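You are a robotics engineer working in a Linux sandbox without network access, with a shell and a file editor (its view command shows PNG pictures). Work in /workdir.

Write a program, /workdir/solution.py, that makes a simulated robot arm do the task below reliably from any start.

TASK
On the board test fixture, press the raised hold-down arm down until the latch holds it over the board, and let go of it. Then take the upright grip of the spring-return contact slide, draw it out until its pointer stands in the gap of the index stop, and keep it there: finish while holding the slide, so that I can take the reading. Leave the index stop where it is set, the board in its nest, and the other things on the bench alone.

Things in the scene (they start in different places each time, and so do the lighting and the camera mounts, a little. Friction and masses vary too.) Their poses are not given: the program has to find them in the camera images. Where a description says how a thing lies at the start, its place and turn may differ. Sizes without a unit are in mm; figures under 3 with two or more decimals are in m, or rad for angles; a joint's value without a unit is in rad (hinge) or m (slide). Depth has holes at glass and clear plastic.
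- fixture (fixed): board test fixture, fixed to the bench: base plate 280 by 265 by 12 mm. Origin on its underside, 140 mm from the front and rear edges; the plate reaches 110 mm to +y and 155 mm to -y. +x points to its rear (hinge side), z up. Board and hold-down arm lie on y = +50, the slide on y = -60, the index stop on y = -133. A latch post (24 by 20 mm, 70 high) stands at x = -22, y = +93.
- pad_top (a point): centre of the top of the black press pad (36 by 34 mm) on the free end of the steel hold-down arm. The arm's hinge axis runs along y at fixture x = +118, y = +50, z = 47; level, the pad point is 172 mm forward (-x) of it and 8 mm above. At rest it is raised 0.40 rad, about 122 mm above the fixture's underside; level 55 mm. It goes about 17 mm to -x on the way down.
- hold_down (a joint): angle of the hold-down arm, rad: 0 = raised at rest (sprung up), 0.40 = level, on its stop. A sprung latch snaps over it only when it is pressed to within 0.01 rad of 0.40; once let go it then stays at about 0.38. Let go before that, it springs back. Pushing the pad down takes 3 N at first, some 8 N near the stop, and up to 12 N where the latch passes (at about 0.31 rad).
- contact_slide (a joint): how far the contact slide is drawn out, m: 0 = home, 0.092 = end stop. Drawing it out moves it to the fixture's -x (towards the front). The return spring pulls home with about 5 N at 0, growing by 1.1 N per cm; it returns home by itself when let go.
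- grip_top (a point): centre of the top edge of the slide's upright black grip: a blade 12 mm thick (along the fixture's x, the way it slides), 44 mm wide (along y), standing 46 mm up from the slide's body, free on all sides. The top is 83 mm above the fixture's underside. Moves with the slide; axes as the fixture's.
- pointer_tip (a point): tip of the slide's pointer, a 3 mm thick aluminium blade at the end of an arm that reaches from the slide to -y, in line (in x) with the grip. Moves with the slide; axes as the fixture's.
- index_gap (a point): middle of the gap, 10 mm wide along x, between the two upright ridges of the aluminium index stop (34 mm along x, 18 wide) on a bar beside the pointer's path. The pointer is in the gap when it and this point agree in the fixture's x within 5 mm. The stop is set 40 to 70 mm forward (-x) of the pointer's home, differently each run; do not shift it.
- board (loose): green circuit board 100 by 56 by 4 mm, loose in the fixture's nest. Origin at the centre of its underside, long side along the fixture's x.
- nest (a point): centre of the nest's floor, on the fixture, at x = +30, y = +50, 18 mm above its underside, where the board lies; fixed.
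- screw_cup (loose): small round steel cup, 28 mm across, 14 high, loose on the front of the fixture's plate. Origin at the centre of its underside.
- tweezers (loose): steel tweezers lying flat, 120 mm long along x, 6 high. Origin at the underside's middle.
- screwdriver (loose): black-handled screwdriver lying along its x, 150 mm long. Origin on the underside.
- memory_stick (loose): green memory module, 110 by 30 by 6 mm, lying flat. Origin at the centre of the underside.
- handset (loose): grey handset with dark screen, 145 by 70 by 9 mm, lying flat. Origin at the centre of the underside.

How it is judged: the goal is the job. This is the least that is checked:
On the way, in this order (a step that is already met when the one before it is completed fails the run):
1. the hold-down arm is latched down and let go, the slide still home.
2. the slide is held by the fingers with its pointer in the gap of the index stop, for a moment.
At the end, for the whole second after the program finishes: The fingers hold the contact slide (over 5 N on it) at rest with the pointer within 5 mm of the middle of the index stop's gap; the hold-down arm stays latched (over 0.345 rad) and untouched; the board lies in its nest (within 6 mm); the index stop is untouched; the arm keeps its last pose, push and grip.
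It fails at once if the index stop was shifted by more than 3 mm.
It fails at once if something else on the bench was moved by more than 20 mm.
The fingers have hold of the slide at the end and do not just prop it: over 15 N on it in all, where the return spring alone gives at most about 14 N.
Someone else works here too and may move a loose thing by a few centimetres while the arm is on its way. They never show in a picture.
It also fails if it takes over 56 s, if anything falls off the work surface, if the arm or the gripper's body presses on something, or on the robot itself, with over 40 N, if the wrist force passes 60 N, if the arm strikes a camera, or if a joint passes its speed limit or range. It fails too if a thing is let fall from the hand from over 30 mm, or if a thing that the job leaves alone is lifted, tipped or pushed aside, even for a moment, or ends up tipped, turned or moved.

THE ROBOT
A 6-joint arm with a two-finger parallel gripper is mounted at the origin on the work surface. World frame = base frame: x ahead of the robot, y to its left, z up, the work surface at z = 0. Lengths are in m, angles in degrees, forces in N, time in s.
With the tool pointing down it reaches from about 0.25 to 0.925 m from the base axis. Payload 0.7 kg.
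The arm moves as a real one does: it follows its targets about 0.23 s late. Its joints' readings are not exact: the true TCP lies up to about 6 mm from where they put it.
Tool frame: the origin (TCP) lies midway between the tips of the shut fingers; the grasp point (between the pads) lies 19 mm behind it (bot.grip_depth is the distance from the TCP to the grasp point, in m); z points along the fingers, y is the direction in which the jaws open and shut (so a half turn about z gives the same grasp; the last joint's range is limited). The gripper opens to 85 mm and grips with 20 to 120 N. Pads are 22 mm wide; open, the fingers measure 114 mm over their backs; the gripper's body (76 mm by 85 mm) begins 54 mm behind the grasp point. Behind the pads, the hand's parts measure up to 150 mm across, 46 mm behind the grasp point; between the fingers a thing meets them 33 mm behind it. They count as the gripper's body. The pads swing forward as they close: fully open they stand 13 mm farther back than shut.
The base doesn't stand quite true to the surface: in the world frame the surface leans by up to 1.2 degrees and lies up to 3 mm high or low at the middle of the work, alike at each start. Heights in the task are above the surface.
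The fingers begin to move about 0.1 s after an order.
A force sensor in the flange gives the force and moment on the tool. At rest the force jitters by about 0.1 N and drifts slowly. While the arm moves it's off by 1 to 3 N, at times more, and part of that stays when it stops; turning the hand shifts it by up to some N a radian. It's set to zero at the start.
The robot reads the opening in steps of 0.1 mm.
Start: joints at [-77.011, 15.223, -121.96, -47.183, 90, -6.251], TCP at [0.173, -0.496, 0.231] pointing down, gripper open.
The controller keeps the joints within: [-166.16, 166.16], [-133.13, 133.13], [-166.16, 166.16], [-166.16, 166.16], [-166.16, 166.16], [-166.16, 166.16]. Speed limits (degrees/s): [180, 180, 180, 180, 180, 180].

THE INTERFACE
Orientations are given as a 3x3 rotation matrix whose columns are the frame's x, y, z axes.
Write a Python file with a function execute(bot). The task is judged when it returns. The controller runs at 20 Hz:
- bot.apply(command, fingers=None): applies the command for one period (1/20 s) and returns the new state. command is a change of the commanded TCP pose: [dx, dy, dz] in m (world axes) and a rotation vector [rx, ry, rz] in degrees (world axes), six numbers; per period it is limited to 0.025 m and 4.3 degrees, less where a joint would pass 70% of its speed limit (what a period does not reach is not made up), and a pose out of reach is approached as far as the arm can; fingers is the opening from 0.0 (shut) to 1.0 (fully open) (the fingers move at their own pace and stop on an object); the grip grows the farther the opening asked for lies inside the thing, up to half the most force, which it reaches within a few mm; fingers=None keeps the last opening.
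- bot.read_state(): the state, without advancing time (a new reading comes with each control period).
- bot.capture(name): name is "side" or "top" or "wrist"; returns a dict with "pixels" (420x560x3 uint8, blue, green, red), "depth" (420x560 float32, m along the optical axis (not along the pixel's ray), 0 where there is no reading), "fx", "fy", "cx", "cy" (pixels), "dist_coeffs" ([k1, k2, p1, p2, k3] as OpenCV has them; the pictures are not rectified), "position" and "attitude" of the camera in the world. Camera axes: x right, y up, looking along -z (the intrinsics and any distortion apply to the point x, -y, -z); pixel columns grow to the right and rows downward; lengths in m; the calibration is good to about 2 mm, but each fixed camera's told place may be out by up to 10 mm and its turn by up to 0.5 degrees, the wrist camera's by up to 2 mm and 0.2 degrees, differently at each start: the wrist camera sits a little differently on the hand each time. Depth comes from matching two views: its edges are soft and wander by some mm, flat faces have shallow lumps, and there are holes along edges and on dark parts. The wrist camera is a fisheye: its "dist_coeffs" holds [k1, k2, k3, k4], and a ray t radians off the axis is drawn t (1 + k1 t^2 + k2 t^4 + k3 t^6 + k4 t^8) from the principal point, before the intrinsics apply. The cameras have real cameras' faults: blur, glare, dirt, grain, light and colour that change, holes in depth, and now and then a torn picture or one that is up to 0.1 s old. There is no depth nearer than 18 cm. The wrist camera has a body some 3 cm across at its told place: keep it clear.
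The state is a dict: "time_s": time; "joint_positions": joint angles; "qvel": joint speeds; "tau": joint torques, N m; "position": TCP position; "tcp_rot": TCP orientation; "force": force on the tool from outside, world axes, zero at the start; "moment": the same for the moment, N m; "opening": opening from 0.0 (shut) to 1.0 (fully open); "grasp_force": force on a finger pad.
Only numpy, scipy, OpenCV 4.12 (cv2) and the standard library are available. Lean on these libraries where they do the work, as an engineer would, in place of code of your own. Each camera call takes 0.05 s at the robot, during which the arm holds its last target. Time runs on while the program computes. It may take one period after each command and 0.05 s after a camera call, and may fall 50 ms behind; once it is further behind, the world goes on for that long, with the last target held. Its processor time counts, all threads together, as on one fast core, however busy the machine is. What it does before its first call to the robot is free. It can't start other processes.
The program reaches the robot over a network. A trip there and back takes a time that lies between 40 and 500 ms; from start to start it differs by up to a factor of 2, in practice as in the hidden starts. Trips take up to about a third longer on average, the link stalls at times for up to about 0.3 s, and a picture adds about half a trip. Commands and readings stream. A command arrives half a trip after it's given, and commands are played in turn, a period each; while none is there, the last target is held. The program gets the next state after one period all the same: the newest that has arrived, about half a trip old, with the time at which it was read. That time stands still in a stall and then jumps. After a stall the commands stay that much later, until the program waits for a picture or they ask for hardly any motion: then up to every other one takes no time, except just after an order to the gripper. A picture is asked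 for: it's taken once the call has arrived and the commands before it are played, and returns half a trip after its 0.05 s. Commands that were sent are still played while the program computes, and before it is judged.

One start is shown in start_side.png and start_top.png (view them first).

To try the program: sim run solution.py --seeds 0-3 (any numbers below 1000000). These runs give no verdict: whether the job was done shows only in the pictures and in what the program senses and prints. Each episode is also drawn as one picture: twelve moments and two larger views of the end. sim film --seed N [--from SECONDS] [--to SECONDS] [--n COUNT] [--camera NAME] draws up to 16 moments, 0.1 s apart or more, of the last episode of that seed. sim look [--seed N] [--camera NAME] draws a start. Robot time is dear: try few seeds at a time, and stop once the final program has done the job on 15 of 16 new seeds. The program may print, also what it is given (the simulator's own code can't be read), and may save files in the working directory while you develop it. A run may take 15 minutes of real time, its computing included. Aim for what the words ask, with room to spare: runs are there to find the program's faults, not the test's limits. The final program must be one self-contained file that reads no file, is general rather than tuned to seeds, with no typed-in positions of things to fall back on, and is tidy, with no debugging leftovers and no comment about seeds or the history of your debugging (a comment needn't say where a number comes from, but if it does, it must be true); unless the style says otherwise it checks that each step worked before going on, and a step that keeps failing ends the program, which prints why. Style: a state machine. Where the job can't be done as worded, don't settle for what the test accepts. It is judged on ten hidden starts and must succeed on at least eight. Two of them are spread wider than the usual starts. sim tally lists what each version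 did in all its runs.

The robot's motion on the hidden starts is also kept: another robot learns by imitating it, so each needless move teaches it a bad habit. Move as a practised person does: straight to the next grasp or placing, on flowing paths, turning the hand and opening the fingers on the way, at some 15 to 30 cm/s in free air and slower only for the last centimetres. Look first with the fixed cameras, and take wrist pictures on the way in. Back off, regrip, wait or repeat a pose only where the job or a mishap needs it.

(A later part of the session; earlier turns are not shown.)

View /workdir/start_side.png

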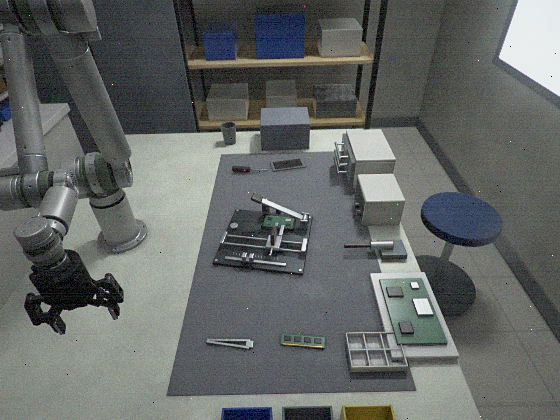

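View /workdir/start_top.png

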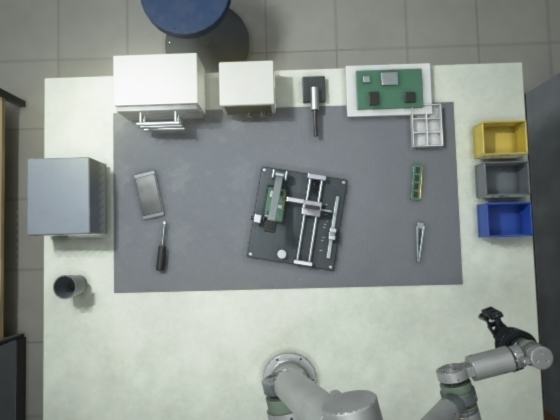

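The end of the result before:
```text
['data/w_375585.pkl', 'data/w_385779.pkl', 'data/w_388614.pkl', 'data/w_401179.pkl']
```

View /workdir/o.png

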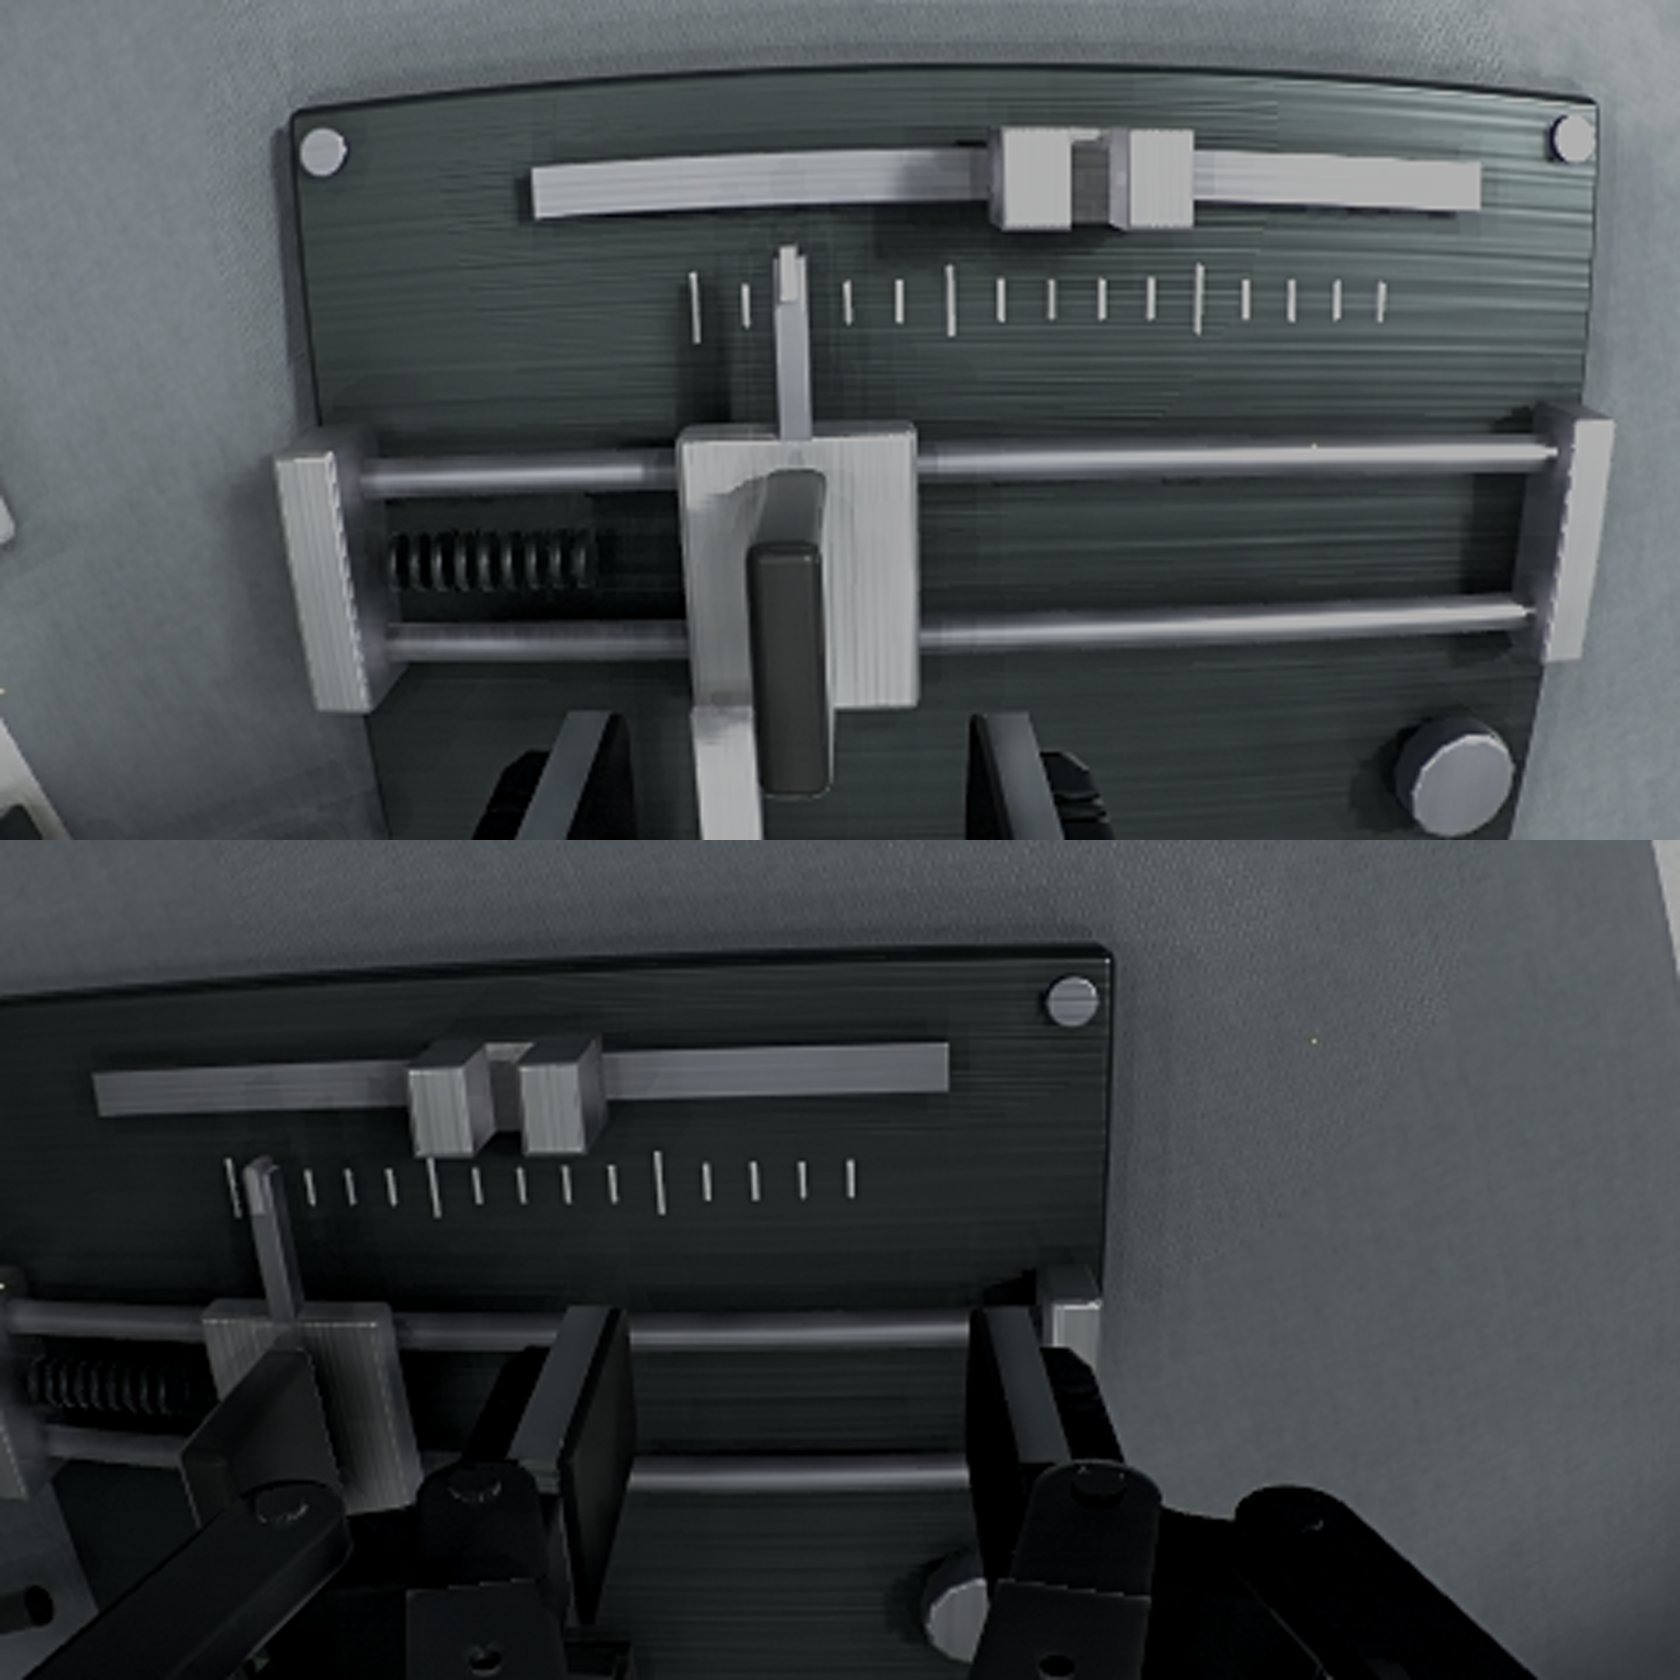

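```bash
cd /workdir; cat > tri.py <<'E'
import numpy as np,pickle,glob,cv2
np.set_printoptions(precision=1,suppress=True)
d=pickle.load(open('data/w_375585.pkl','rb'))
pts={'cornerFR':((1598,99),(1113,955)),'screwF':((1575,138),(1072,1002)),'barR0':((532,169),(94,1075)),'barR1':((535,218),(99,1116)),'barF0':((1481,162),(948,1042)),'barF1':((1480,209),(948,1090)),
'r1a':((1003,129),(410,1069)),'r1b':((1004,227),(417,1157)),'r1c':((1070,227),(474,1155)),'r2a':((1130,227),(526,1153)),'r2b':((1193,227),(585,1151)),'r2c':((1193,130),(581,1062)),
't0':((693,272),(229,1159)),'t5':((952,335),(437,1216)),'t10a':((1200,264),(658,1152)),'t10b':((1198,333),(662,1213)),'t14':((1382,301),(851,1178)),'ptr':((788,247),(253,1166)),'ptrb':((789,301),(259,1212)),
'bodyR':((680,440),(205,1322)),'bodyF':((914,433),(391,1322)),'endF':((1613,421),(1101,1301)),'endF2':((1577,421),(1052,1301)),'gripF':((820,543),(228,1424)),'arm':((795,438),(283,1322))}
def ray(c,uv):
    K=np.array([[c['fx'],0,c['cx']],[0,c['fy'],c['cy']],[0,0,1]])
    x,y=cv2.fisheye.undistortPoints(np.array([[uv]],float),K,c['dist_coeffs'])[0,0]
    r=c['attitude']@[x,-y,-1];return r/np.linalg.norm(r)
W={}
for k,(a,b) in pts.items():
    A=0;B=0
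    for c,uv in ((d['w'][3],(np.array(a)+.5)/3.5-.5+[40,60]),(d['w'][5],(np.array(b)-[0,840]+.5)/3.5-.5+[40,130])):
        r=ray(c,uv);M=np.eye(3)-np.outer(r,r);A=A+M;B=B+M@c['position']
    W[k]=np.linalg.solve(A,B)
x=W['barR0']+W['barR1']-W['barF0']-W['barF1'];x/=np.linalg.norm(x);z=np.array([-.008,-.016,1]);y=np.cross(z,x);y/=np.linalg.norm(y);z=np.cross(x,y);R=np.c_[x,y,z];print(z*1000)
o=W['cornerFR']-R@[-.14,-.155,.012];print(o*1000)
for k in W:print(k,(W[k]-o)@R*1000)
c=d['w'][3]
for k,(a,zz) in {'cornerR':((292,112),12),'screwR':((323,152),14),'endR0':((277,459),38),'endR1':((331,457),38),'endR2':((318,710),38),'endR3':((368,711),38),'endF3':((1580,659),38),'endF4':((1546,660),38),'body':((919,706),37),'rail1':((1100,459),25),'rail2':((1100,628),25),'g1':((752,545),83),'g2':((820,543),83),'g3':((765,795),83),'g4':((831,793),83)}.items():
    r=ray(c,(np.array(a)+.5)/3.5-.5+[40,60])@R;p=(c['position']-o)@R*1000;print(k,p+r*(zz-p[2])/r[2])
E
python3 tri.py
```

```text
[  9.8 -22.2 999.7]
[587.3 -57.5  -0.6]
cornerFR [-140. -155.   12.]
screwF [-131.3 -146.1   16. ]
barR0 [  83.2 -139.2   18.2]
barR1 [  82.9 -129.8   19.4]
barF0 [-106.4 -139.4   18.7]
barF1 [-106.3 -129.7   18.9]
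r1a [  -4.8 -142.8   38.7]
r1b [  -4.5 -125.7   40.2]
r1c [ -16.1 -125.7   39.8]
r2a [ -26.6 -125.9   40.2]
r2b [ -38.1 -126.    40.2]
r2c [ -38.5 -143.    39.1]
t0 [  53.6 -116.6   12.1]
t5 [   3.3 -102.7   13.3]
t10a [ -46.8 -116.3   12.7]
t10b [ -46.6 -102.4   12.5]
t14 [ -86.6 -109.5   13.2]
ptr [  33.3 -123.3   37.3]
ptrb [  33.4 -113.7   38.2]
bodyR [ 54.3 -88.   36.3]
bodyF [ 11.3 -86.4  30.6]
endF [-136.4  -88.1   30.9]
endF2 [-126.4  -88.4   31.2]
gripF [ 29.  -83.1  74.9]
arm [ 33.4 -88.5  37.5]
cornerR [ 136.8 -157.    12. ]
screwR [ 129.4 -147.8   14. ]
endR0 [135.6 -89.4  38. ]
endR1 [123.7 -89.3  38. ]
endR2 [136.2 -35.5  38. ]
endR3 [124.6 -35.4  38. ]
endF3 [-131.3  -38.1   38. ]
endF4 [-122.3  -38.5   38. ]
body [ 12.2 -35.1  37. ]
rail1 [-24.  -80.6  25. ]
rail2 [-25.1 -45.3  25. ]
g1 [ 38.1 -84.3  83. ]
g2 [ 28.  -84.3  83. ]
g3 [ 38.5 -42.   83. ]
g4 [ 27.9 -42.1  83. ]
```

```bash
cd /workdir; cat > solution.py <<'E'
"""Latch the hold-down arm of the board test fixture, then draw the contact slide
out to the index stop and hold it there.

States: SURVEY -> APPROACH -> PRESS -> RELEASE -> GRASP -> DRAW -> HOLD.

The hand keeps one attitude at the fixture: fingers down, jaws along the slide's travel,
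wrist camera over the index stop. Lengths are in m and, unless named otherwise, in the
fixture's frame.
"""
from collections import namedtuple
from enum import Enum, auto

import cv2
import numpy as np
from scipy.interpolate import BPoly
from scipy.ndimage import gaussian_filter1d
from scipy.spatial.transform import Rotation

# Fixture geometry.
HINGE = np.array([0.118, 0.050, 0.047])
PAD_FROM_HINGE = np.array([-0.172, 0.0, 0.008])
RAISED = 0.40
SLIDE_HOME_X, SLIDE_Y = 0.035, -0.060
GRIP_TOP, GRIP_THICKNESS = 0.083, 0.012
STOP_SETTINGS = (0.040, 0.070)

# Level faces as (x0, x1, y0, y1, z).
PLATE = (-0.140, 0.140, -0.155, 0.110, 0.012)
BOARD = (-0.020, 0.080, 0.022, 0.078, 0.022)
LATCH_POST = (-0.034, -0.010, 0.083, 0.103, 0.070)
SLIDE_BODY = (0.013, 0.057, -0.087, -0.033, 0.037)
GRIP = (0.029, 0.041, -0.082, -0.038, GRIP_TOP)
BRIGHT_FACES = [
    SLIDE_BODY,
    (0.032, 0.038, -0.121, -0.087, 0.037),      # pointer arm
    (-0.105, 0.085, -0.138, -0.128, 0.018),     # bar of the index stop
    (-0.125, 0.125, -0.081, -0.075, 0.027),     # rails
    (-0.125, 0.125, -0.045, -0.039, 0.027),
    (-0.136, -0.125, -0.087, -0.033, 0.035),    # rail blocks
    (0.125, 0.137, -0.087, -0.033, 0.035),
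    (-0.1345, -0.1255, -0.1495, -0.1405, 0.015),  # corner screws
    (0.1255, 0.1345, -0.1495, -0.1405, 0.015),
] + [(x - 0.0007, x + 0.0007, -0.112, -0.104, 0.012) for x in np.linspace(-0.085, 0.055, 15)]

# Brightness steps along x as (y0, y1, z, half width, +1 if bright inside or -1 if dark).
STOP_EDGES = [(-0.141, -0.125, 0.039, 0.017, 1), (-0.141, -0.125, 0.039, 0.005, -1)]
POINTER_EDGES = [(-0.101, -0.089, 0.037, 0.003, 1), (-0.085, -0.076, 0.037, 0.022, 1)]

# Hand.
HAND_AXES = np.array([[0.0, -1.0, 0.0], [-1.0, 0.0, 0.0], [0.0, 0.0, -1.0]])
JAW_SPAN = 0.085
SHUT, AJAR = 0.0, 0.5
LOOK_POINT = np.array([-0.042, -0.010, 0.185])
GRASP_HEIGHT = 0.052
GRASP_LEAD = 0.002      # shutting then draws the slide a little and cannot jam it at home

# Motion.
PERIOD = 0.05
FREE_SPEED, WORK_SPEED, CREEP_SPEED = 0.28, 0.08, 0.012
ACCELERATION = 0.7
TURN_SPEED = 60.0       # degrees/s
UP = np.array([0.0, 0.0, 1.0])

# Checks.
STOP_FORCE = 16.0       # more than the hold-down's spring and latch give
BUMP_FORCE = 12.0
JAM_FORCE = 35.0
POINTER_TOLERANCE = 0.0015
TRIES = 3


class StepFailed(Exception):
    """A step cannot be done; the message says why."""


class Frame(namedtuple("Frame", "origin axes")):
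    """A pose in the world."""

    def world(self, points):
        return np.asarray(points) @ self.axes.T + self.origin

    def local(self, points):
        return (np.asarray(points) - self.origin) @ self.axes

    def moved(self, x=0.0, y=0.0, yaw=0.0):
        """Turned about its own z, then shifted along the turned axes."""
        axes = self.axes @ Rotation.from_euler("z", yaw).as_matrix()
        return Frame(self.origin + axes @ [x, y, 0.0], axes)

    def laid_on(self, plane):
        """Set down on the plane z = a x + b y + c."""
        normal = np.array([-plane[0], -plane[1], 1.0])
        tilt, _ = Rotation.align_vectors([normal / np.linalg.norm(normal)], [self.axes[:, 2]])
        x, y, _ = self.origin
        return Frame(np.array([x, y, plane @ [x, y, 1.0]]), tilt.as_matrix() @ self.axes)


def pad_point(lift):
    """Top of the press pad with the hold-down arm `lift` rad above level."""
    return HINGE + Rotation.from_euler("y", lift).apply(PAD_FROM_HINGE)


# ------------------------------------------------------------------------- vision

def intrinsics(picture):
    return np.array([[picture["fx"], 0, picture["cx"]],
                     [0, picture["fy"], picture["cy"]], [0, 0, 1.0]])


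def point_cloud(picture, undistort, stride=1):
    """World points of the pixels that have depth."""
    rows, cols = (stride * i for i in np.nonzero(picture["depth"][::stride, ::stride] > 0))
    if len(rows) == 0:
        return np.empty((0, 3))
    pixels = np.column_stack([cols, rows]).astype(float)[:, None]
    x, y = undistort(pixels, intrinsics(picture), np.asarray(picture["dist_coeffs"]))[:, 0].T
    points = np.column_stack([x, -y, -np.ones_like(x)]) * picture["depth"][rows, cols, None]
    return Frame(picture["position"], picture["attitude"]).world(points)


def bench_plane(points):
    """(a, b, c) of the work surface z = a x + b y + c, ignoring what stands on it."""
    design = np.column_stack([points[:, :2], np.ones(len(points))])
    plane = np.zeros(3)
    for band in (0.04, 0.015, 0.008, 0.005, 0.005):
        near = np.abs(points[:, 2] - design @ plane) < band
        plane = np.linalg.lstsq(design[near], points[near, 2], rcond=None)[0]
    return plane


def blur(image, sigma):
    return cv2.GaussianBlur(image.astype(np.float32), (0, 0), sigma)


def best_match(image, template):
    """Correlation and (row, column) offset of the template's best place."""
    _, score, _, place = cv2.minMaxLoc(cv2.matchTemplate(image, template, cv2.TM_CCOEFF_NORMED))
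    return score, np.array(place[::-1])


def fixture_relief(x, y):
    """Height of the fixture, as it stands at the start, over the points (x, y)."""
    height = np.zeros_like(x)
    for x0, x1, y0, y1, z in (PLATE, BOARD, SLIDE_BODY, LATCH_POST, GRIP):
        height[(x > x0) & (x < x1) & (y > y0) & (y < y1)] = z
    pad = pad_point(RAISED)
    on_arm = (x > pad[0] - 0.017) & (x < HINGE[0] + 0.007) & (np.abs(y - pad[1]) < 0.014)
    return np.where(on_arm, pad[2] - (x - pad[0]) * np.tan(RAISED), height)


def find_fixture(pictures):
    """Rough pose of the fixture from the fixed cameras' depth, and the score of the match."""
    cell, corner, shape, reach = 0.006, np.array([0.15, -0.54]), (140, 180), 30
    total, count, planes = np.zeros(shape), np.zeros(shape), []
    for picture in pictures:
        points = point_cloud(picture, cv2.undistortPoints)
        cells = np.rint((points[:, :2] - corner) / cell).astype(int)
        keep = ((cells >= 0) & (cells < shape)).all(axis=1) & (np.abs(points[:, 2] - 0.06) < 0.11)
        points, cells = points[keep], cells[keep]
        plane = bench_plane(points[::7])
        height = np.full(shape, -1.0)
        np.maximum.at(height, tuple(cells.T), points[:, 2] - points[:, :2] @ plane[:2] - plane[2])
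        total += np.where(height > -1, height, 0.0)
        count += height > -1
        planes.append(plane)
    relief = blur(total, 1.0) / (blur(count, 1.0) + 1e-6)
    x, y = np.mgrid[-reach:reach + 1, -reach:reach + 1] * cell

    def match(yaw):
        c, s = np.cos(yaw), np.sin(yaw)
        return *best_match(relief, blur(fixture_relief(c * x + s * y, c * y - s * x), 1.0)), yaw

    yaw = 0.0
    for turns in (np.arange(-180, 180, 8), np.arange(-6, 6.1, 1.5)):
        score, place, yaw = max(map(match, yaw + np.radians(turns)), key=lambda m: m[0])
    origin = np.append(corner + (place + reach) * cell, 0.0)
    return Frame(origin, np.eye(3)).moved(yaw=yaw).laid_on(np.mean(planes, axis=0)), score


def rectify(picture, fixture, xs, ys, z):
    """Log brightness of a wrist picture on a level grid of the fixture, indexed [x, y]."""
    grid = np.stack(np.meshgrid(xs, ys, [z], indexing="ij"), axis=-1).reshape(-1, 3)
    seen = Frame(picture["position"], picture["attitude"]).local(fixture.world(grid))
    rays = seen[:, None, :2] / seen[:, None, 2:] * [-1, 1]
    pixels = cv2.fisheye.distortPoints(rays, intrinsics(picture), np.asarray(picture["dist_coeffs"]))
    grey = blur(cv2.cvtColor(picture["pixels"], cv2.COLOR_BGR2GRAY), 0.5)
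    return cv2.remap(np.log(grey + 30), pixels.reshape(len(xs), len(ys), 2).astype(np.float32),
                     None, cv2.INTER_LINEAR, borderMode=cv2.BORDER_REPLICATE)


def draw_bright_faces(eye, xs, ys, z):
    """The fixture's bare metal as `rectify` shows it from a camera at `eye`."""
    def cover(grid, low, high, centre, scale):
        low, high = centre + (low - centre) * scale, centre + (high - centre) * scale
        cell = grid[1] - grid[0]
        return np.clip((grid - low) / cell + 0.5, 0, 1) - np.clip((grid - high) / cell + 0.5, 0, 1)

    def face(x0, x1, y0, y1, top):
        scale = (eye[2] - z) / (eye[2] - top)
        return np.outer(cover(xs, x0, x1, eye[0], scale), cover(ys, y0, y1, eye[1], scale))

    metal = np.max([face(*f) for f in BRIGHT_FACES], axis=0)
    grip = np.max([face(*GRIP[:4], h) for h in np.linspace(SLIDE_BODY[4], GRIP_TOP, 5)], axis=0)
    return metal * (1 - grip)


def local_contrast(image, cell):
    """Detail of an image with shadows and glare evened out."""
    detail = blur(image, 0.8) - blur(image, 0.005 / cell)
    power = blur(detail ** 2, 0.010 / cell)
    return detail / np.sqrt(power + 0.3 * power.mean() + 1e-9)


def refine_fixture(picture, fixture):
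    """Pose of the fixture from a wrist picture and a rough pose, and the score of the match."""
    points = point_cloud(picture, cv2.fisheye.undistortPoints, stride=4)
    beyond = np.max(np.abs(fixture.local(points)[:, :2] - [0.0, -0.0225]) - [0.140, 0.1325], axis=1)
    around = points[(beyond > 0.025) & (beyond < 0.15)]
    if len(around) < 200:
        return fixture, 0.0
    fixture = fixture.laid_on(bench_plane(around))
    level = 0.025
    for cell, margin, turns in ((0.002, 20, np.arange(-10, 10.1, 2)),
                                (0.001, 5, np.arange(-1.5, 1.6, 0.3))):
        xs = np.arange(-0.140 - margin * cell, 0.140 + margin * cell, cell)
        ys = np.arange(-0.152 - margin * cell, -0.028 + margin * cell, cell)
        template = local_contrast(draw_bright_faces(
            fixture.local(picture["position"]), xs[margin:-margin], ys[margin:-margin], level), cell)
        view = local_contrast(rectify(picture, fixture, xs, ys, level), cell)
        matches = []
        for turn in turns:
            warp = cv2.getRotationMatrix2D((-ys[0] / cell, -xs[0] / cell), -turn, 1.0)
            turned = cv2.warpAffine(view, warp, view.shape[::-1], flags=cv2.INTER_CUBIC)
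            matches.append((*best_match(turned, template), turn))
        score, place, turn = max(matches, key=lambda m: m[0])
        fixture = fixture.moved(*(place - margin) * cell, np.radians(turn))
    return fixture, score


def find_along_x(picture, fixture, edges, low, high):
    """x of the middle of the part with these edges, sought from low to high; None if unseen."""
    cell = 0.00025
    xs = np.arange(low - 0.025, high + 0.025, cell)
    middles = np.arange(low, high, cell)
    score = np.zeros(len(middles))
    for y0, y1, z, half, sign in edges:
        profile = rectify(picture, fixture, xs, np.arange(y0, y1, 0.001), z).mean(axis=1)
        slope = gaussian_filter1d(profile, 2.0, order=1) * 0.001 / cell
        step = sign * slope / np.sqrt(np.abs(slope) + 0.02)
        score += np.interp(middles - half, xs, step) - np.interp(middles + half, xs, step)
    return middles[score.argmax()] if score.max() > 0.45 else None


def find_gap(picture, fixture):
    return find_along_x(picture, fixture, STOP_EDGES, SLIDE_HOME_X - STOP_SETTINGS[1] - 0.012,
                        SLIDE_HOME_X - STOP_SETTINGS[0] + 0.012)
E
cat > t.py <<'E'
import numpy as np,pickle,glob,cv2,time,scipy
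import solution as S
print(scipy.__version__)
np.set_printoptions(precision=1,suppress=True)
rows=[]
for f in sorted(glob.glob('data/w_*')):
    d=pickle.load(open(f,'rb'));t=time.process_time();F,s=S.find_fixture([d['top'],d['side']])
    e=lambda F:(F.origin*1e3,S.Rotation.from_matrix(F.axes).as_euler('zyx',degrees=True))
    print(f,*e(F),round(s,2),time.process_time()-t);r=[]
    for i,c in enumerate(d['w']):
        t=time.process_time();G,s=S.refine_fixture(c,F);t=time.process_time()-t
        g=S.find_gap(c,G);p=S.find_along_x(c,G,S.POINTER_EDGES,.02,.05)
        print(' ',i,*e(G),round(s,2),round(t,3),np.array([g,p],float)*1e3)
        if i in(0,3):
            xs=np.arange(-.15,.15,.00035);ys=np.arange(-.165,-.02,.00035)
            v=cv2.cvtColor((np.exp(S.rectify(c,G,xs,ys,.012))-30).astype('u1'),8);T=S.draw_bright_faces(G.local(c['position']),xs,ys,.012)
            v[cv2.Canny((T*255).astype('u1'),100,200)>0]=(0,0,255);v[[29,829]]=(0,255,0);v[:,29]=(0,255,0);r.append(v.transpose(1,0,2))
    rows.append(np.hstack(r))
cv2.imwrite('o.png',np.vstack(rows))
E
python3 t.py
```

View /workdir/o.png

```text
1.16.1
data/w_375585.pkl [582.  -60.   -0.1] [-20.   -0.2   1. ] 0.94 0.698519398
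  0 [585.5 -59.2  -0.3] [-19.4   0.3   1.1] 0.79 0.114 [-19.   35.3]
  1 [587.4 -59.8  -0.4] [-19.4   0.4   0.9] 0.6 0.063 [-31.2  34.8]
  2 [585.1 -60.1   0.1] [-19.1   0.3   1.1] 0.78 0.071 [-19.7  35. ]
  3 [586.1 -60.4  -0. ] [-19.4   0.3   1.1] 0.76 0.085 [-20.   34.5]
  4 [585.5 -59.2  -0.3] [-19.1   0.3   1.1] 0.75 0.095 [-19.5  35. ]
  5 [584.6 -58.8   0. ] [-19.1   0.2   1.2] 0.55 0.09 [-18.7  35. ]
data/w_385779.pkl [510.   24.    7.3] [-12.   -0.4   1. ] 0.94 0.7059508269999997
  0 [508.5  21.2   1.9] [-9.7  0.3  1. ] 0.79 0.105 [-12.   34.8]
  1 [510.5  20.9   1.8] [-10.    0.3   0.9] 0.62 0.084 [-14.7  35.3]
  2 [509.3  20.1   2.4] [-10.    0.3   1. ] 0.76 0.089 [-12.   34.8]
  3 [509.3  20.1   2.3] [-10.    0.4   1. ] 0.73 0.094 [-11.7  35. ]
  4 [509.5  21.    1.8] [-10.    0.3   0.9] 0.74 0.097 [-11.7  34.8]
  5 [508.5  21.2   1.8] [-10.    0.2   1. ] 0.57 0.091 [-11.2  35. ]
data/w_388614.pkl [582. -48.   7.] [-20.   -0.7   1. ] 0.93 0.7269943260000007
  0 [572.1 -51.9  -0.1] [-19.1   0.5   1. ] 0.83 0.114 [-9.  35.5]
  1 [574.  -52.5   0.1] [-19.1   0.6   0.9] 0.64 0.105 [-6.2 35. ]
  2 [571.7 -52.8   0.6] [-19.1   0.5   1. ] 0.83 0.078 [-9.2 35.3]
  3 [572.7 -53.1   0.7] [-19.1   0.5   1.1] 0.82 0.081 [-9.7 35. ]
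  4 [572.7 -53.1   0.3] [-19.1   0.5   1.1] 0.8 0.089 [-9.5 34.8]
  5 [573.  -52.2   0.3] [-19.4   0.4   1.2] 0.71 0.077 [-9.  34.8]
data/w_401179.pkl [558. -96.  -0.] [ 4.  -0.4  0.5] 0.93 0.5823932569999997
  0 [554.6 -91.2   1.4] [4.9 0.3 1.1] 0.76 0.157 [-21.   34.3]
  1 [555.7 -91.2   1.1] [4.9 0.3 1. ] 0.65 0.07 [ nan 34.8]
  2 [554.7 -92.2   1.7] [4.9 0.3 1.1] 0.76 0.062 [-21.   34.8]
  3 [554.8 -93.2   1.7] [4.9 0.3 1.1] 0.73 0.067 [-20.7  35. ]
  4 [554.7 -92.2   1.6] [4.9 0.3 1.1] 0.7 0.071 [-20.7  34.8]
  5 [554.5 -91.4   1.7] [4.8 0.3 1.2] 0.52 0.069 [-20.5  34.8]
```

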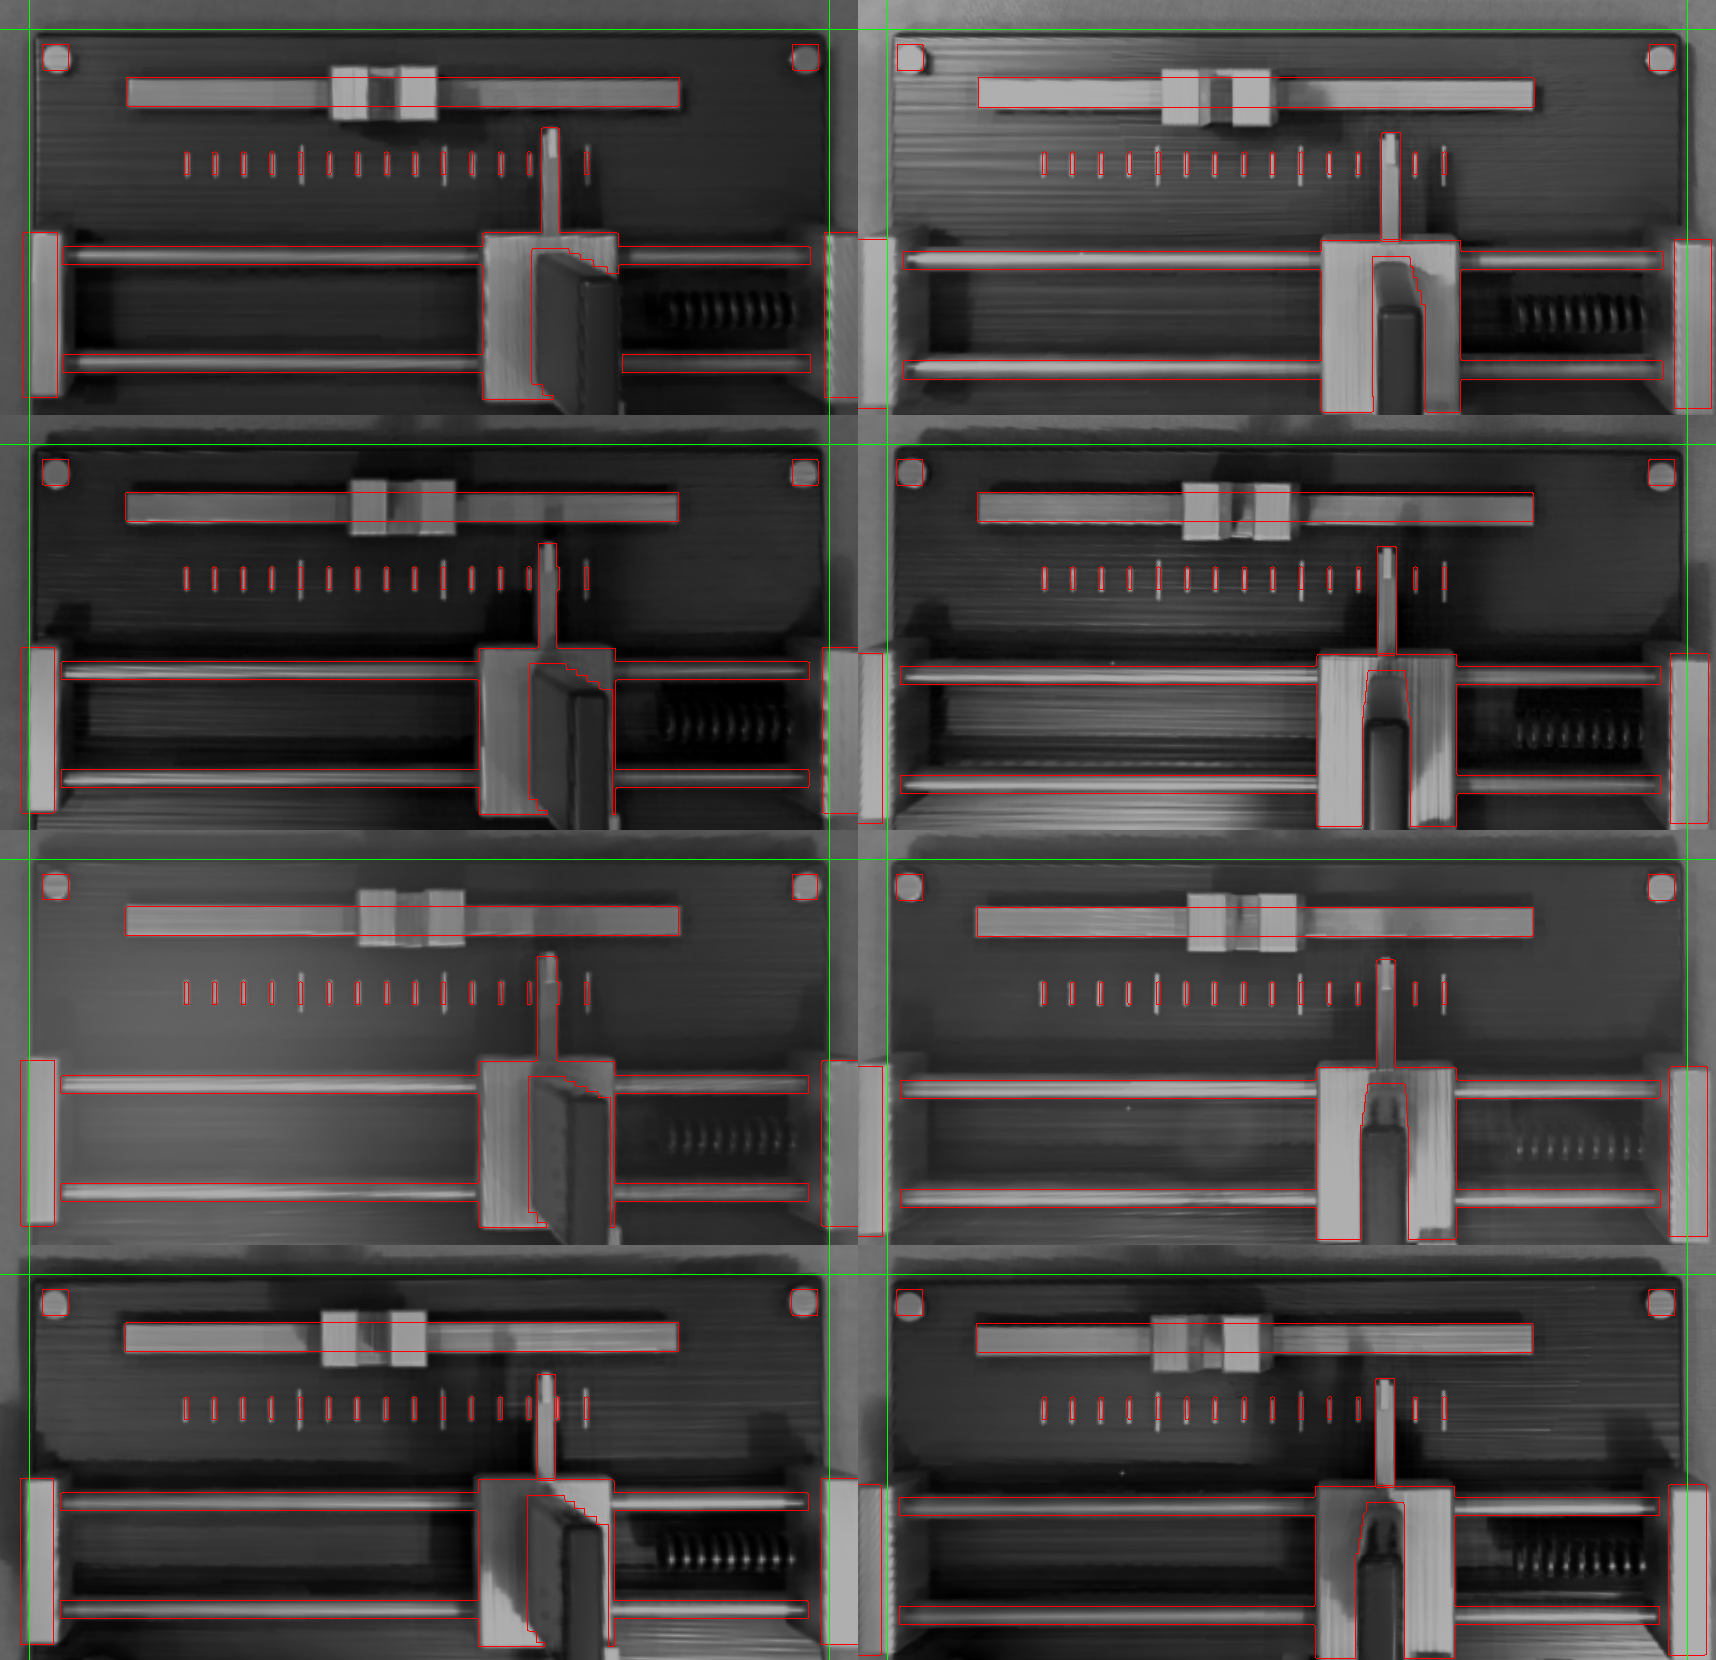

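```bash
cd /workdir; sed -i 's/point_cloud(picture, cv2.undistortPoints)/point_cloud(picture, cv2.undistortPoints, stride=2)/; s/undistort, stride=1)/undistort, stride)/' solution.py
cat >> solution.py <<'E'


# ------------------------------------------------------------------------- motion

def bezier(*controls):
    return BPoly(np.array(controls)[:, None], [0, 1])(np.linspace(0, 1, 100))


class Arm:
    """Streams smooth paths to the robot and keeps track of the commanded pose (world frame)."""

    def __init__(self, bot):
        self.bot = bot
        self.state = bot.read_state()
        self.target = np.array(self.state["position"])
        self.attitude = np.array(self.state["tcp_rot"])
        self.speed = 0.0
        self.fingers = None

    def step(self, target, turn=(0.0, 0.0, 0.0)):
        self.state = self.bot.apply(np.concatenate([target - self.target, turn]), self.fingers)
        self.speed = np.linalg.norm(target - self.target) / PERIOD
        self.target = target

    def wait(self, done, seconds):
        """Hold the target until done(state); False if the time runs out first."""
        for _ in range(round(seconds / PERIOD)):
            self.step(self.target)
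            if done(self.state):
                return True
        return False

    def settle(self, joint_speed):
        self.wait(lambda state: np.abs(state["qvel"]).max() < joint_speed, 1.0)

    def glide(self, *legs, end_speed=0.0, attitude=None):
        """Run through the legs, each (points, speed), without stopping; yields every period."""
        points = np.vstack([self.target] + [leg[1:] for leg, _ in legs])
        limit = np.concatenate([[self.speed]] + [np.full(len(leg) - 1, v) for leg, v in legs])
        limit[-1] = end_speed
        along = np.append(0.0, np.cumsum(np.linalg.norm(np.diff(points, axis=0), axis=1)))
        gain = 2 * ACCELERATION * np.abs(along[:, None] - along)
        speed = np.sqrt(np.min(limit ** 2 + gain, axis=1))
        times = np.append(0.0, np.cumsum(2 * np.diff(along) / (speed[1:] + speed[:-1] + 1e-9)))
        ticks = np.linspace(0, times[-1], max(1, round(times[-1] / PERIOD)) + 1)
        reached = np.interp(ticks, times, along)
        turn = np.zeros(3)
        if attitude is not None:
            turn = Rotation.from_matrix(attitude @ self.attitude.T).as_rotvec(degrees=True)
        turned = np.minimum(reached / (along[len(legs[0][0]) - 1] + 1e-9), 1.0)
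        for distance, share in zip(reached[1:], np.diff(turned)):
            # The turn is made on the first leg, which is slowed where the turn needs more time.
            parts = int(np.linalg.norm(turn * share) / (TURN_SPEED * PERIOD)) + 1
            goal = [np.interp(distance, along, axis) for axis in points.T]
            for target in np.linspace(self.target, goal, parts + 1)[1:]:
                part = Rotation.from_rotvec(turn * share / parts, degrees=True)
                self.attitude = part.as_matrix() @ self.attitude
                self.step(target, part.as_rotvec(degrees=True))
                yield


# ------------------------------------------------------------------ state machine

class State(Enum):
    SURVEY = auto()
    APPROACH = auto()
    PRESS = auto()
    RELEASE = auto()
    GRASP = auto()
    DRAW = auto()
    HOLD = auto()
    DONE = auto()


class Job:
    """Each state's method does its step, checks it and returns the next state."""

    def __init__(self, bot):
        self.bot = bot
        self.arm = Arm(bot)
        self.fixture = None
        self.gap_x = None           # middle of the index stop's gap
        self.to_go = None           # from the pointer to the gap, along x
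        self.force_zero = np.zeros(3)
        self.setbacks = Counter()

    def run(self):
        steps = {State.SURVEY: self.survey, State.APPROACH: self.approach, State.PRESS: self.press,
                 State.RELEASE: self.release, State.GRASP: self.grasp, State.DRAW: self.draw,
                 State.HOLD: self.hold}
        state = State.SURVEY
        try:
            while state is not State.DONE:
                state = steps[state]()
        except StepFailed as reason:
            print(f"Stopped in {state.name}: {reason}.")
        else:
            print(f"Hold-down latched; holding the slide with the pointer "
                  f"{abs(self.to_go) * 1000:.1f} mm from the middle of the gap.")

    def retry(self, state, reason):
        self.setbacks[state] += 1
        if self.setbacks[state] >= TRIES:
            raise StepFailed(reason)
        print(f"Repeating {state.name}: {reason}.")
        return state

    @property
    def target(self):
        return self.fixture.local(self.arm.target)

    @property
    def tip(self):
        return self.fixture.local(self.arm.state["position"])

    @property
    def force(self):
        return (self.arm.state["force"] - self.force_zero) @ self.fixture.axes

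    def glide(self, *legs, force_limit, end_speed=0.0):
        """Arm.glide in the fixture's frame, hand squared to the fixture, guarded by force."""
        legs = [(self.fixture.world(points), speed) for points, speed in legs]
        for _ in self.arm.glide(*legs, end_speed=end_speed, attitude=self.fixture.axes @ HAND_AXES):
            load = np.linalg.norm(self.force)
            if load > force_limit:
                relief = self.fixture.world(self.tip + 0.005 * self.force / load)
                for target in np.linspace(self.arm.target, relief, 5)[1:]:
                    self.arm.step(target)
                raise StepFailed(f"the hand met an unexpected force of {load:.0f} N")
            yield

    def move(self, *legs, **options):
        for _ in self.glide(*legs, **options):
            pass

    def holding(self, state):
        return (state["grasp_force"] > HOLD_FORCE
                and abs(state["opening"] * JAW_SPAN - GRIP_THICKNESS) < 0.005)

    def read_pointer(self, expected):
        """Distance along x from pointer to gap. A surprising reading has to repeat itself."""
        readings = []
        for _ in range(2 * TRIES):
            picture = self.bot.capture("wrist")
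            hand_x = self.target[0]
            pointer = find_along_x(picture, self.fixture, POINTER_EDGES, hand_x - 0.008, hand_x + 0.008)
            gap = find_gap(picture, self.fixture)
            if pointer is None or gap is None:
                continue
            if expected(gap - pointer) or any(abs(gap - pointer - r) < 0.001 for r in readings):
                return gap - pointer
            readings.append(gap - pointer)
        raise StepFailed("the wrist camera gives no steady reading of pointer and index stop")

    def survey(self):
        """Find the fixture roughly with the fixed cameras."""
        self.fixture, score = find_fixture([self.bot.capture(name) for name in ("top", "side")])
        if score < 0.7:
            return self.retry(State.SURVEY, "the fixed cameras do not show the fixture")
        return State.APPROACH

    def approach(self):
        """Head for the pad, shutting the fingers, and measure the fixture on the way in."""
        self.arm.fingers = SHUT
        self.move((bezier(self.target, LOOK_POINT), FREE_SPEED), force_limit=BUMP_FORCE)
        self.arm.settle(5.0)
        picture = self.bot.capture("wrist")
        fixture, score = refine_fixture(picture, self.fixture)
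        self.gap_x = find_gap(picture, fixture)
        if score < 0.55 or self.gap_x is None:
            return self.retry(State.APPROACH, "the wrist camera does not show slide and index stop")
        self.fixture = fixture
        return State.PRESS

    def press(self):
        """Follow the pad's arc down with the shut fingertips until the arm is felt on its stop."""
        self.arm.fingers = SHUT
        arc = np.array([pad_point(lift) for lift in np.linspace(RAISED + 0.06, 0.015, 100)])
        lead_in = bezier(self.target, arc[0] + [0.005, 0.0, 0.045], arc[0])
        free = [self.arm.state["force"] for _ in
                self.glide((lead_in, FREE_SPEED), force_limit=JAM_FORCE, end_speed=WORK_SPEED)]
        self.force_zero = np.median(free, axis=0)
        creep = bezier(arc[-1], pad_point(0.0) - 0.010 * UP)
        for _ in self.glide((arc, WORK_SPEED), (creep, CREEP_SPEED), force_limit=JAM_FORCE):
            if self.force[2] > STOP_FORCE and self.tip[2] < pad_point(0.04)[2]:
                break
        return State.RELEASE

    def release(self):
        """Lift off and swing over to the grip. An unlatched arm would follow the fingers up."""
        start, over_grip = self.target, np.array([SLIDE_HOME_X - GRASP_LEAD, SLIDE_Y, GRIP_TOP + 0.005])
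        swing = bezier(start, start + 0.085 * UP, over_grip + 0.050 * UP, over_grip)
        pushes = []
        for _ in self.glide((swing, SWING_SPEED), force_limit=JAM_FORCE, end_speed=WORK_SPEED):
            rise = self.tip[2] - pad_point(0.0)[2]
            if self.arm.fingers == SHUT and rise > 0.010:
                pushes.append(self.force[2])
                if len(pushes) >= 3:
                    if np.median(pushes) > FOLLOW_FORCE:
                        break
                    self.arm.fingers = AJAR
        if self.arm.fingers == AJAR:
            return State.GRASP
        self.move((bezier(self.target, self.target + 0.05 * UP, LOOK_POINT), SWING_SPEED),
                  force_limit=JAM_FORCE)
        return self.retry(State.PRESS, "the latch did not catch the hold-down arm")

    def grasp(self):
        """Lower the open fingers over the grip and shut them on its faces."""
        above = self.target
        self.move((bezier(above, [*above[:2], GRASP_HEIGHT]), WORK_SPEED), force_limit=BUMP_FORCE)
        self.arm.fingers = SHUT
        if self.arm.wait(self.holding, 2.0):
            foreseen = self.gap_x - self.target[0]
            self.to_go = self.read_pointer(lambda reading: abs(reading - foreseen) < 0.004)
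            return State.DRAW
        self.arm.fingers = AJAR
        self.arm.wait(lambda state: state["opening"] > 0.9 * AJAR, 1.5)
        self.move((bezier(self.target, above), WORK_SPEED), force_limit=JAM_FORCE)
        return self.retry(State.GRASP, "the fingers did not get hold of the grip")

    def draw(self):
        """Move the slide by the distance read, then read the pointer again."""
        self.move((bezier(self.target, self.target + [self.to_go, 0.0, 0.0]), WORK_SPEED),
                  force_limit=JAM_FORCE)
        self.arm.settle(0.6)
        self.to_go = self.read_pointer(lambda reading: abs(reading) < POINTER_TOLERANCE)
        if abs(self.to_go) >= POINTER_TOLERANCE:
            return self.retry(State.DRAW, f"the pointer is {abs(self.to_go) * 1000:.1f} mm off")
        return State.HOLD

    def hold(self):
        """Finish at rest with the grip firmly between the fingers."""
        if not self.arm.wait(lambda state: self.holding(state) and np.abs(state["qvel"]).max() < 0.5, 2.0):
            raise StepFailed("the slide is not held firmly at rest")
        return State.DONE


def execute(bot):
    cv2.setNumThreads(1)
    Job(bot).run()
E
python3 - <<'E'
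s=open('solution.py').read()
s=s.replace("import namedtuple","import Counter, namedtuple").replace("FREE_SPEED, WORK_SPEED, CREEP_SPEED = 0.28, 0.08, 0.012","FREE_SPEED, SWING_SPEED, WORK_SPEED, CREEP_SPEED = 0.28, 0.18, 0.08, 0.010")
s=s.replace("BUMP_FORCE = 12.0\nJAM_FORCE = 35.0","FOLLOW_FORCE = 3.5      # less than an unlatched hold-down pushes up with\nHOLD_FORCE = 25.0\nBUMP_FORCE = 15.0\nJAM_FORCE = 45.0").replace("POINTER_TOLERANCE = 0.0015","POINTER_TOLERANCE = 0.002").replace("TURN_SPEED = 60.0","TURN_SPEED = 70.0")
open('solution.py','w').write(s)
E
cat > wrap.txt <<'E'

import pickle
_execute=execute
class _Bot:
    def __init__(s,b): s.b=b;s.log=[];s.pics=[];s.job=None;s.name=''
    def read_state(s): return s.b.read_state()
    def capture(s,n):
        c=s.b.capture(n);s.pics.append((n,s.name,c,s.job.fixture));return c
    def apply(s,c,f=None):
        st=s.b.apply(c,f);j=s.job
        s.log.append((s.name,st,j.fixture.local(j.arm.target+c[:3]),j.fixture.local(st['position']),(st['force']-j.force_zero)@j.fixture.axes));return st
def execute(bot):
    cv2.setNumThreads(1)
    b=_Bot(bot);j=b.job=Job(b)
    for n in 'survey approach press release grasp draw hold'.split():
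        def w(n=n,f=getattr(j,n)):
            b.name=n;return f()
        setattr(j,n,w)
    try: j.run()
    finally:
        k=int(abs(b.pics[0][2]['position'][0])*1e6)
        pickle.dump((b.log,[(n,m,c,F and tuple(F)) for n,m,c,F in b.pics],tuple(j.fixture)),open('data/r_%d.pkl'%k,'wb'))
        L=b.log;P=[l for l in L if l[0] in('press','release')]
        print('id',k,'pose',j.fixture.origin.round(3),round(np.degrees(np.arctan2(j.fixture.axes[1,0],j.fixture.axes[0,0]))),'gap %.1f'%(j.gap_x*1e3),'pics',len(b.pics),'minz %.1f'%min(l[3][2]*1e3 for l in P),'Fz %.1f'%max(l[4][2] for l in P),
          'rise',[round(float(l[4][2]),1) for l in L if l[0]=='release' and l[3][2]>.065][:3],'endF',L[-1][4].round(1),'grip %.0f'%L[-1][1]['grasp_force'])
E
cat > go.sh <<'E'
cat solution.py wrap.txt > dev.py; sim run dev.py --seeds $1
E
cat > lg.py <<'E'
import pickle,sys,numpy as np
np.set_printoptions(precision=1,suppress=True)
L,_,_=pickle.load(open('data/r_%s.pkl'%sys.argv[1],'rb'))
for n,s,t,p,f in L[int(sys.argv[2]):]: print(n[:3],'%.2f'%s['time_s'],t*1e3,p*1e3,f,'%.1f %.0f q%.1f'%(s['opening']*85,s['grasp_force'],abs(s['qvel']).max()))
E
sh go.sh 0-1
```

```text
seed 0: ran (11.82 s)
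  peaks (forces smoothed over 0.04 s; joint_speed as a share of its limit): {'wrist_N': 34.78, 'joint_speed': 0.3}
  printed:
    Repeating DRAW: the pointer is 3.5 mm off.
    Hold-down latched; holding the slide with the pointer 0.7 mm from the middle of the gap.
    id 396232 pose [ 0.574 -0.082  0.002] -23 gap -4.7 pics 8 minz 51.5 Fz 31.6 rise [-0.9, -0.6, -0.3] endF [10.7 19.4 17.2] grip 63
seed 1: ran (12.89 s)
  peaks (forces smoothed over 0.04 s; joint_speed as a share of its limit): {'wrist_N': 42.3, 'joint_speed': 0.21}
  printed:
    Repeating DRAW: the pointer is 5.2 mm off.
    Hold-down latched; holding the slide with the pointer 0.0 mm from the middle of the gap.
    id 373714 pose [0.566 0.084 0.003] 22 gap -21.2 pics 8 minz 53.1 Fz 33.8 rise [-0.3, -0.5, -0.0] endF [12.3  7.6 11.3] grip 60
seed 0 drawn, picture: /workdir/pics/film_10_0.png
seed 1 drawn, picture: /workdir/pics/film_10_1.png
2 run
```

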